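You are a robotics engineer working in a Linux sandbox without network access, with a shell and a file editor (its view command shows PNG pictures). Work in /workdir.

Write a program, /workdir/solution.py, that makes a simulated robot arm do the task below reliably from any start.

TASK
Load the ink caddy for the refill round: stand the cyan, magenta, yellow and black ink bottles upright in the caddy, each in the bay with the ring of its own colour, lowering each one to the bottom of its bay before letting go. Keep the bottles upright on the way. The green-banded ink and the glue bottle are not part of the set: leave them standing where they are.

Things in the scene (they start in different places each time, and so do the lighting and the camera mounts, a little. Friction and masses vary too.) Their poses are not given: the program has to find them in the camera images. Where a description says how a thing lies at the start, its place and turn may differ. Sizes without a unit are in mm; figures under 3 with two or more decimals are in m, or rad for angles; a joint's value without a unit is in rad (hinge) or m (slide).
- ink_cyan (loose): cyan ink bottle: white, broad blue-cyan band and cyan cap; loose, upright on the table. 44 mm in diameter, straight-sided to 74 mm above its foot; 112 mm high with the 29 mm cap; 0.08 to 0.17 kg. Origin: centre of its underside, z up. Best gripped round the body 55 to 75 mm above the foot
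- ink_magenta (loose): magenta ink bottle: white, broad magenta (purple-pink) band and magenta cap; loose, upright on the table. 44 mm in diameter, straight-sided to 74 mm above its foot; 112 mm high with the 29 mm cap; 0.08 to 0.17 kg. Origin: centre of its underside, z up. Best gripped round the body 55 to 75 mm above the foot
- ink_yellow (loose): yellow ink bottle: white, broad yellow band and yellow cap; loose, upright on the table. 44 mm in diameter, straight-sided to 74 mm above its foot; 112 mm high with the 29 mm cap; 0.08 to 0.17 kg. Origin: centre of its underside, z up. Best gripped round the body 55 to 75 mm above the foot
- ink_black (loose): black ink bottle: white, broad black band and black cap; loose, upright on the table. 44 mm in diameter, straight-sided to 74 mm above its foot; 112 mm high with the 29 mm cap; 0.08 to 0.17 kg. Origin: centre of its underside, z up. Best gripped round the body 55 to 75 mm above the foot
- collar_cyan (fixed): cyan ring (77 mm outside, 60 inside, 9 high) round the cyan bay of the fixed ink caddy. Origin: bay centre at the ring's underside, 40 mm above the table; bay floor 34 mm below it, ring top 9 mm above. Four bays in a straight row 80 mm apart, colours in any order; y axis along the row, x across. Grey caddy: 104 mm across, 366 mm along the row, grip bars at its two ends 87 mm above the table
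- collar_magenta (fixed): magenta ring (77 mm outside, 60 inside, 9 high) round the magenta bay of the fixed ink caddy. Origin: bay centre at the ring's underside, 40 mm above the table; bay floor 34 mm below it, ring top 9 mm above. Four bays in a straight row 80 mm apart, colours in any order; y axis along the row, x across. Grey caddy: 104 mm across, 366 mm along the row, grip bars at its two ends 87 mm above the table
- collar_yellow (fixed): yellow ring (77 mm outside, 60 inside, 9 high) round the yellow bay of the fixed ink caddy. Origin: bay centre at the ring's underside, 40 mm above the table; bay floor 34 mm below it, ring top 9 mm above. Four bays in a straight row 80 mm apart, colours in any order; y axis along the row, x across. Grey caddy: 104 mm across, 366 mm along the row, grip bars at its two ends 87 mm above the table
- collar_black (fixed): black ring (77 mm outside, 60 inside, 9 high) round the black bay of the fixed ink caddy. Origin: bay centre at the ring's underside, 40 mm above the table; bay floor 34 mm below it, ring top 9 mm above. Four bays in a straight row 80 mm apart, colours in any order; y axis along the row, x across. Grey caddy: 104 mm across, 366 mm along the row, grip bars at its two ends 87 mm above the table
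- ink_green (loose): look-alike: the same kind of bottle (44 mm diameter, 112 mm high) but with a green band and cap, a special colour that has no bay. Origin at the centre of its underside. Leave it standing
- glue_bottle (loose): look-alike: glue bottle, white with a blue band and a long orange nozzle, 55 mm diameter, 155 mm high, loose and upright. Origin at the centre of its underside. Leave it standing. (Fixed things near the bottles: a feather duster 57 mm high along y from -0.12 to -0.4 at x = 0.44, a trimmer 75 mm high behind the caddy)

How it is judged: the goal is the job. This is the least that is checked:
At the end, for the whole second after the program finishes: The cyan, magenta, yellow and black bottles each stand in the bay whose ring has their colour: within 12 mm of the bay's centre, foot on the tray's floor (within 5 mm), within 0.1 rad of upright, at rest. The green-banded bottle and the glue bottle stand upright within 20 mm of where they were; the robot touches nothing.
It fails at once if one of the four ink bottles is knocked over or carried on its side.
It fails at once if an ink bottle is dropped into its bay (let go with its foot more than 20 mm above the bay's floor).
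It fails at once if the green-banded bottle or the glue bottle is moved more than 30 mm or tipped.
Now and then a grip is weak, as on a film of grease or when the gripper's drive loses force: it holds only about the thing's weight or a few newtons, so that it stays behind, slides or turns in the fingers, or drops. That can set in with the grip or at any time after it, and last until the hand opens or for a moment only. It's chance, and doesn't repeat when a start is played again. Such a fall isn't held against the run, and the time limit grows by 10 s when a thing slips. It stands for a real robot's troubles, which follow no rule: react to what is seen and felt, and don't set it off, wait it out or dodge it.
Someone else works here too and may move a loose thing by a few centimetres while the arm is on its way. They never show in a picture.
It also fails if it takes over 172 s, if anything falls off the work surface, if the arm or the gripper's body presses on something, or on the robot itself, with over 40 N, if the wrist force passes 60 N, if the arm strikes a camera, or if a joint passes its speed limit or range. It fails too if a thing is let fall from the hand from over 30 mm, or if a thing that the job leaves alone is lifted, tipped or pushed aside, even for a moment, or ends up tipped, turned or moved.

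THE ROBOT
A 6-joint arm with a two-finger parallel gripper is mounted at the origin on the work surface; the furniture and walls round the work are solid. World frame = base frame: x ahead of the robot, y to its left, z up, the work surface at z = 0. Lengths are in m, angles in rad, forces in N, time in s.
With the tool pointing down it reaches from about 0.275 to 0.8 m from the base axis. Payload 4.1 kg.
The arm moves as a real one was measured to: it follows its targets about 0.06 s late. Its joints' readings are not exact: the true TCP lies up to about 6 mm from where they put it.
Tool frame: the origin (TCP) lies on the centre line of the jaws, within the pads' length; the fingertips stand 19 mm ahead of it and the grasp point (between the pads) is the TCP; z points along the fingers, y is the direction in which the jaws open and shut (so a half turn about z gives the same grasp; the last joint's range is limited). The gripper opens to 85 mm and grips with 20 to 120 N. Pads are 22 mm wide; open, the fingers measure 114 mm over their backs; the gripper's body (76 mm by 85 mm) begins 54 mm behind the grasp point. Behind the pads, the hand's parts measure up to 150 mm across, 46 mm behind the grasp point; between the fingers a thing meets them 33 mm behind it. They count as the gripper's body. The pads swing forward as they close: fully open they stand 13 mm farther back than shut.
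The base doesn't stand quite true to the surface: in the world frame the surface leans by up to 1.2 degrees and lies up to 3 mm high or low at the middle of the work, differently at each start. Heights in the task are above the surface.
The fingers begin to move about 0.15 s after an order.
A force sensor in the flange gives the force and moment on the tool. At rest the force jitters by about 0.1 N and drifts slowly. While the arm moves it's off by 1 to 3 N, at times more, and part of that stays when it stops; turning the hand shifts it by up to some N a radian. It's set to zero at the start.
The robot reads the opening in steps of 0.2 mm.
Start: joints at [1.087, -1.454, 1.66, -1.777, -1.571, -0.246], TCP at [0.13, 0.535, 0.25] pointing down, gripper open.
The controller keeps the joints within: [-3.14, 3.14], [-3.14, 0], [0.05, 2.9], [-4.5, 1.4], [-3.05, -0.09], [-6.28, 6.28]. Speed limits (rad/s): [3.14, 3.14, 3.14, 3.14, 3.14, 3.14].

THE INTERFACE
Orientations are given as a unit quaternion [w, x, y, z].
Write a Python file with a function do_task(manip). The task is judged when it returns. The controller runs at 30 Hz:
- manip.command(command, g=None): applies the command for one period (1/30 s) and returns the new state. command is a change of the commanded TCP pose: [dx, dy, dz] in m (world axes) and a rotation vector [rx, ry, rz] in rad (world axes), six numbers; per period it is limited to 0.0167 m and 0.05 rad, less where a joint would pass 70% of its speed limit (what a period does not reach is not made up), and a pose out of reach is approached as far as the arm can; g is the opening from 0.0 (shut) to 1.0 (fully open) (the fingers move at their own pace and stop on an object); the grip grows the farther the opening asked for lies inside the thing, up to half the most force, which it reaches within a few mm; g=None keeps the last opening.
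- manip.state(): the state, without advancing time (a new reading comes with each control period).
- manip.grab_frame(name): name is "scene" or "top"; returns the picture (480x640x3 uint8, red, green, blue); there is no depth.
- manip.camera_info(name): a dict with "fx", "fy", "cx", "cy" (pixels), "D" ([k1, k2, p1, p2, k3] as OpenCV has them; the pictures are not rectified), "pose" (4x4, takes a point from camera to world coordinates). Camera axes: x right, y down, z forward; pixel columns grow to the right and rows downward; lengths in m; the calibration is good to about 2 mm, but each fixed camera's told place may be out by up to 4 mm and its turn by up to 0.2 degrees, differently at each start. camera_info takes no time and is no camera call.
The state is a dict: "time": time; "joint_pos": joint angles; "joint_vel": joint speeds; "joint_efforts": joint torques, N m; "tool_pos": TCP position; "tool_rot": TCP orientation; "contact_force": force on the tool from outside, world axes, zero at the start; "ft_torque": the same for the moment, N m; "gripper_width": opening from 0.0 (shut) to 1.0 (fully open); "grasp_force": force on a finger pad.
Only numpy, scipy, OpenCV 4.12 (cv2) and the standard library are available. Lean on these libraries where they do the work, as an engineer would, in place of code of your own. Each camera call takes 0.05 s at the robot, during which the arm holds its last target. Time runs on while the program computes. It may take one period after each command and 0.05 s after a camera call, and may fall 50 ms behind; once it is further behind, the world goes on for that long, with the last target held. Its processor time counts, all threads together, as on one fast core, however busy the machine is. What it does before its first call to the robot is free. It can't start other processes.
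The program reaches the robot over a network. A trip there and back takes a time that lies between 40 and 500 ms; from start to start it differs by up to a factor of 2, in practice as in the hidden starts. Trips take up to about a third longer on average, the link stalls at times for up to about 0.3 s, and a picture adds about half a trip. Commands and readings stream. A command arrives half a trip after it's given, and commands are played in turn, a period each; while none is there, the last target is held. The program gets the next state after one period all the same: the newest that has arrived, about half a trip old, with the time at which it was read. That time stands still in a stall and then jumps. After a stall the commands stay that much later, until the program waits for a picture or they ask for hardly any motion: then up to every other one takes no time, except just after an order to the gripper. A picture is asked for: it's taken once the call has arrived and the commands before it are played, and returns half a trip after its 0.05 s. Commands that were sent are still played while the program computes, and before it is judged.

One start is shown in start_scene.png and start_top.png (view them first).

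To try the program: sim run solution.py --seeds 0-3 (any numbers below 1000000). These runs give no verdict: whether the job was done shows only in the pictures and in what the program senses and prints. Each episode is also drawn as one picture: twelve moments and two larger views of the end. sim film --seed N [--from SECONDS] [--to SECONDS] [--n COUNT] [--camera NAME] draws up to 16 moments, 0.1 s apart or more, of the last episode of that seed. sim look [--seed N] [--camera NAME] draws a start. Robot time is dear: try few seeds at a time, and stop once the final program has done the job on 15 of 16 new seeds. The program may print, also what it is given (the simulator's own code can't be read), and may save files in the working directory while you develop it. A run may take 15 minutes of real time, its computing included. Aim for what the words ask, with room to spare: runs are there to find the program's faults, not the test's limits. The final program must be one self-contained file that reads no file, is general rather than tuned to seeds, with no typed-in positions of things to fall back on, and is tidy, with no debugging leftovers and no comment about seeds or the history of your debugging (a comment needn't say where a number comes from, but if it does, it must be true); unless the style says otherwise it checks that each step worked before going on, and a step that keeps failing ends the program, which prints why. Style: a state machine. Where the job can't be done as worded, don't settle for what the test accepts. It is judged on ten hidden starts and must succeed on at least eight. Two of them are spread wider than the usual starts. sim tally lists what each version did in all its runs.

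View /workdir/start_scene.png

View /workdir/start_top.png

```bash
cd /workdir; ls -la; sim --help; sim run --help; sim look --help; sim film --help; nproc; python3 -c "import cv2,scipy,numpy;print(cv2.__version__,scipy.__version__,numpy.__version__)"
```

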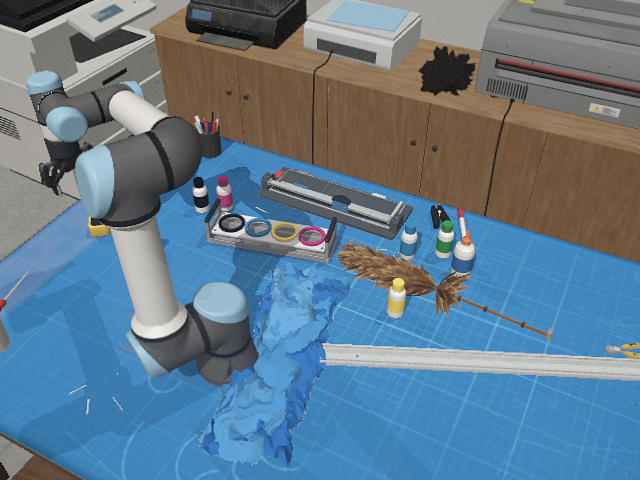

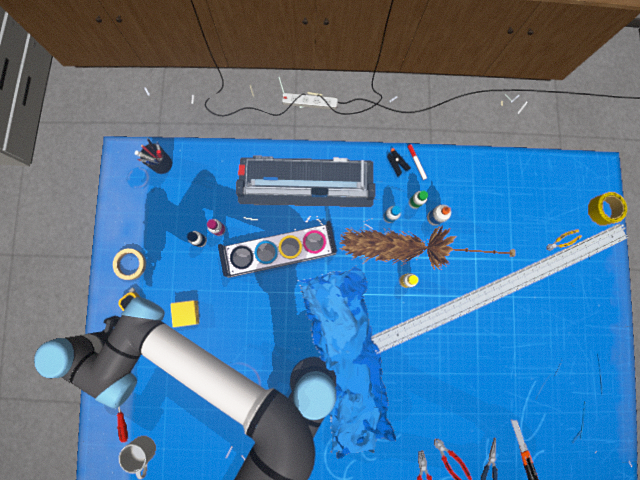

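```text
total 1068
drwxr-xr-x  3 agent agent   4096 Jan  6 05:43 .
drwxr-xr-x 23 root  root    4096 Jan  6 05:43 ..
drwxr-xr-x  2 agent agent   4096 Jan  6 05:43 pics
-rw-r--r--  1 agent agent 520405 Jan  1  1970 start_scene.png
-rw-r--r--  1 agent agent 555956 Jan  1  1970 start_top.png
usage: sim [-h] {run,look,film,tally} ...

positional arguments:
  {run,look,film,tally}

options:
  -h, --help            show this help message and exit
usage: sim run [-h] [--seeds SEEDS] [--film] program

positional arguments:
  program

options:
  -h, --help     show this help message and exit
  --seeds SEEDS
  --film
usage: sim look [-h] [--seed SEED] [--camera CAMERA]

options:
  -h, --help       show this help message and exit
  --seed SEED
  --camera CAMERA
usage: sim film [-h] [--seed SEED] [--from START] [--to STOP] [--n N]
                [--camera CAMERA]

options:
  -h, --help       show this help message and exit
  --seed SEED
  --from START
  --to STOP
  --n N
  --camera CAMERA
4
4.12.0 1.16.1 2.3.5
```

```bash
cd /workdir; ls -la pics; mkdir -p dev data; cat > dev/grab.py <<'E'
import numpy as np, cv2, pickle, os, glob
def do_task(manip):
    n=len(glob.glob('/workdir/data/s*.pkl'))
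    d={'state':manip.state()}
    for c in ('scene','top'):
        d[c]=manip.grab_frame(c); d[c+'_info']=manip.camera_info(c)
        print(manip.state()['time'])
    d['top2']=manip.grab_frame('top')
    import hashlib
    h=hashlib.md5(np.asarray(d['top_info']['pose']).tobytes()).hexdigest()[:6]
    pickle.dump(d,open('data/s_%s.pkl'%h,'wb'))
    print(h,d['state'],d['scene_info'],d['top_info'])
E
sim run dev/grab.py --seeds 0-1; ls data pics; sim look --seed 2; sim tally
```

```text
total 8
drwxr-xr-x 2 agent agent 4096 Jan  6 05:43 .
drwxr-xr-x 3 agent agent 4096 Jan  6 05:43 ..
seed 0: ran (2.4 s)
  peaks (forces smoothed over 0.04 s; joint_speed as a share of its limit): {'wrist_N': 0.02, 'joint_speed': 0.0}
  printed:
    0.2583
    0.6333
    4428e0 {'time': 0.0, 'joint_pos': array([ 1.086876, -1.453512,  1.660032, -1.777296, -1.5708  , -0.246144]), 'joint_vel': array([ 0.00157364, -0.00096996, -0.00331263, -0.00187047, -0.00271244,
           -0.00017915]), 'joint_efforts': array([-8.00464687e-03, -2.83197993e+01, -2.26142896e+01, -2.50911066e+00,
           -9.96319653e-03,  1.81478574e-03]), 'tool_pos': array([0.12955135, 0.53449431, 0.25029665]), 'tool_rot': array([ 5.82433505e-06,  7.85984129e-01,  6.18246673e-01, -8.52906078e-06]), 'contact_force': array([0., 0., 0.]), 'ft_torque': array([-9.06042205e-05, -1.27483033e-03,  7.71158123e-04]), 'grasp_force': 0.0, 'gripper_width': 1.0001405152224825} {'fx': 655.2353821986069, 'fy': 655.2353821986069, 'cx': 311.36636657482376, 'cy': 229.5451466629843, 'D': array([0.03670405, 0.        , 0.        , 0.        , 0.        ]), 'pose': array([[ 0.45690211, -0.59579524,  0.66050624, -0.76216709],
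           [-0.88885027, -0.27705807,  0.36494385, -0.67456231],
           [-0.03443323, -0.75383477, -0.65616118,  1.25741254],
           [ 0.        ,  0.        ,  0.        ,  1.        ]])} {'fx': 412.8241496864951, 'fy': 412.8241496864951, 'cx': 313.1357766989258, 'cy': 238.6097560082494, 'D': array([-0.06480651,  0.        ,  0.        ,  0.        ,  0.        ]), 'pose': array([[ 0.00405368, -0.99021257,  0.13950856,  0.29121307],
           [-0.99995246, -0.00277664,  0.00934722,  0.01169143],
           [-0.00886837, -0.13953982, -0.99017675,  1.3604317 ],
           [ 0.        ,  0.        ,  0.        ,  1.        ]])}
seed 1: ran (2.4 s)
  peaks (forces smoothed over 0.04 s; joint_speed as a share of its limit): {'wrist_N': 0.02, 'joint_speed': 0.0}
  printed:
    0.2583
    0.6167
    8bb8ea {'time': 0.0, 'joint_pos': array([ 1.0869  , -1.453488,  1.660008, -1.77732 , -1.570788, -0.246084]), 'joint_vel': array([-0.00103667,  0.00069386, -0.00265603, -0.00049678,  0.00415714,
            0.0025484 ]), 'joint_efforts': array([-5.45741965e-01, -2.76067069e+01, -2.27192699e+01, -2.53794777e+00,
           -1.85806912e-02,  4.32284966e-03]), 'tool_pos': array([0.12954337, 0.53451321, 0.25029786]), 'tool_rot': array([-4.55043723e-06,  7.85995257e-01,  6.18232525e-01, -2.25439323e-08]), 'contact_force': array([0., 0., 0.]), 'ft_torque': array([0.01477601, 0.0098501 , 0.00556776]), 'grasp_force': 0.0, 'gripper_width': 1.0001405152224825} {'fx': 655.2353821986069, 'fy': 655.2353821986069, 'cx': 311.36636657482376, 'cy': 229.5451466629843, 'D': array([0.03670405, 0.        , 0.        , 0.        , 0.        ]), 'pose': array([[ 0.47245274, -0.59093926,  0.6538954 , -0.72615105],
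           [-0.8812949 , -0.30801607,  0.3583928 , -0.64132808],
           [-0.01037808, -0.74559834, -0.6663148 ,  1.28690292],
           [ 0.        ,  0.        ,  0.        ,  1.        ]])} {'fx': 412.8241496864951, 'fy': 412.8241496864951, 'cx': 313.1357766989258, 'cy': 238.6097560082494, 'D': array([-0.06480651,  0.        ,  0.        ,  0.        ,  0.        ]), 'pose': array([[-0.01915829, -0.99492283,  0.09880043,  0.31544733],
           [-0.99979053,  0.01835224, -0.00906081,  0.01687431],
           [ 0.0072016 , -0.09895332, -0.99506602,  1.35720536],
           [ 0.        ,  0.        ,  0.        ,  1.        ]])}
2 run
data:
s_4428e0.pkl
s_8bb8ea.pkl

pics:
picture: /workdir/pics/look_1.png
version 1, dev/grab.py: 2 runs, on seeds 0-1; peak wrist force 0 N, highest fall 0 mm, largest shift of a thing to be left alone 0 mm
The program as it stands hasn't run.
```

View /workdir/pics/look_1.png

```bash
cd /workdir; sed -i 's/print(h,d\[.state.\].*/print(h)/; /print(manip.state/d' dev/grab.py; sim run dev/grab.py --seeds 2-11 | grep -v peaks | tr '\n' ' '; python3 -c "
import cv2;print(cv2.imread('pics/look_1.png').shape)"
```

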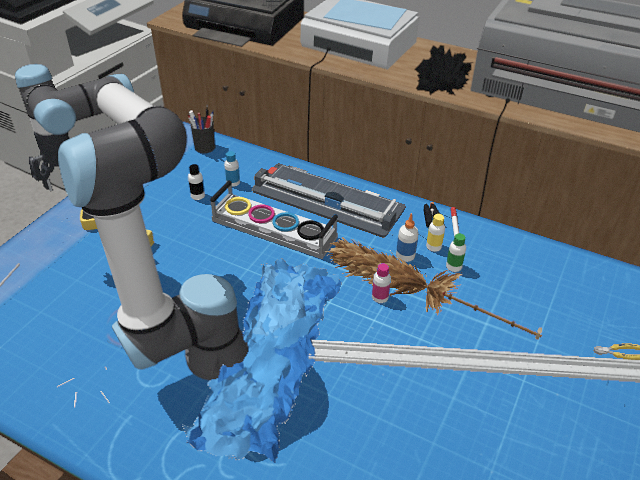

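```text
seed 2: ran (2.19 s)   printed:     08de8a seed 3: ran (2.41 s)   printed:     56965f seed 4: ran (2.12 s)   printed:     82aab5 seed 5: ran (2.53 s)   printed:     840b95 seed 6: ran (2.06 s)   printed:     2e1515 seed 7: ran (2.16 s)   printed:     30f6b9 seed 8: ran (2.28 s)   printed:     6de490 seed 9: ran (2.49 s)   printed:     0cfe2d seed 10: ran (2.31 s)   printed:     778392 seed 11: ran (2.32 s)   printed:     4ba37e 10 run (480, 640, 3)
```

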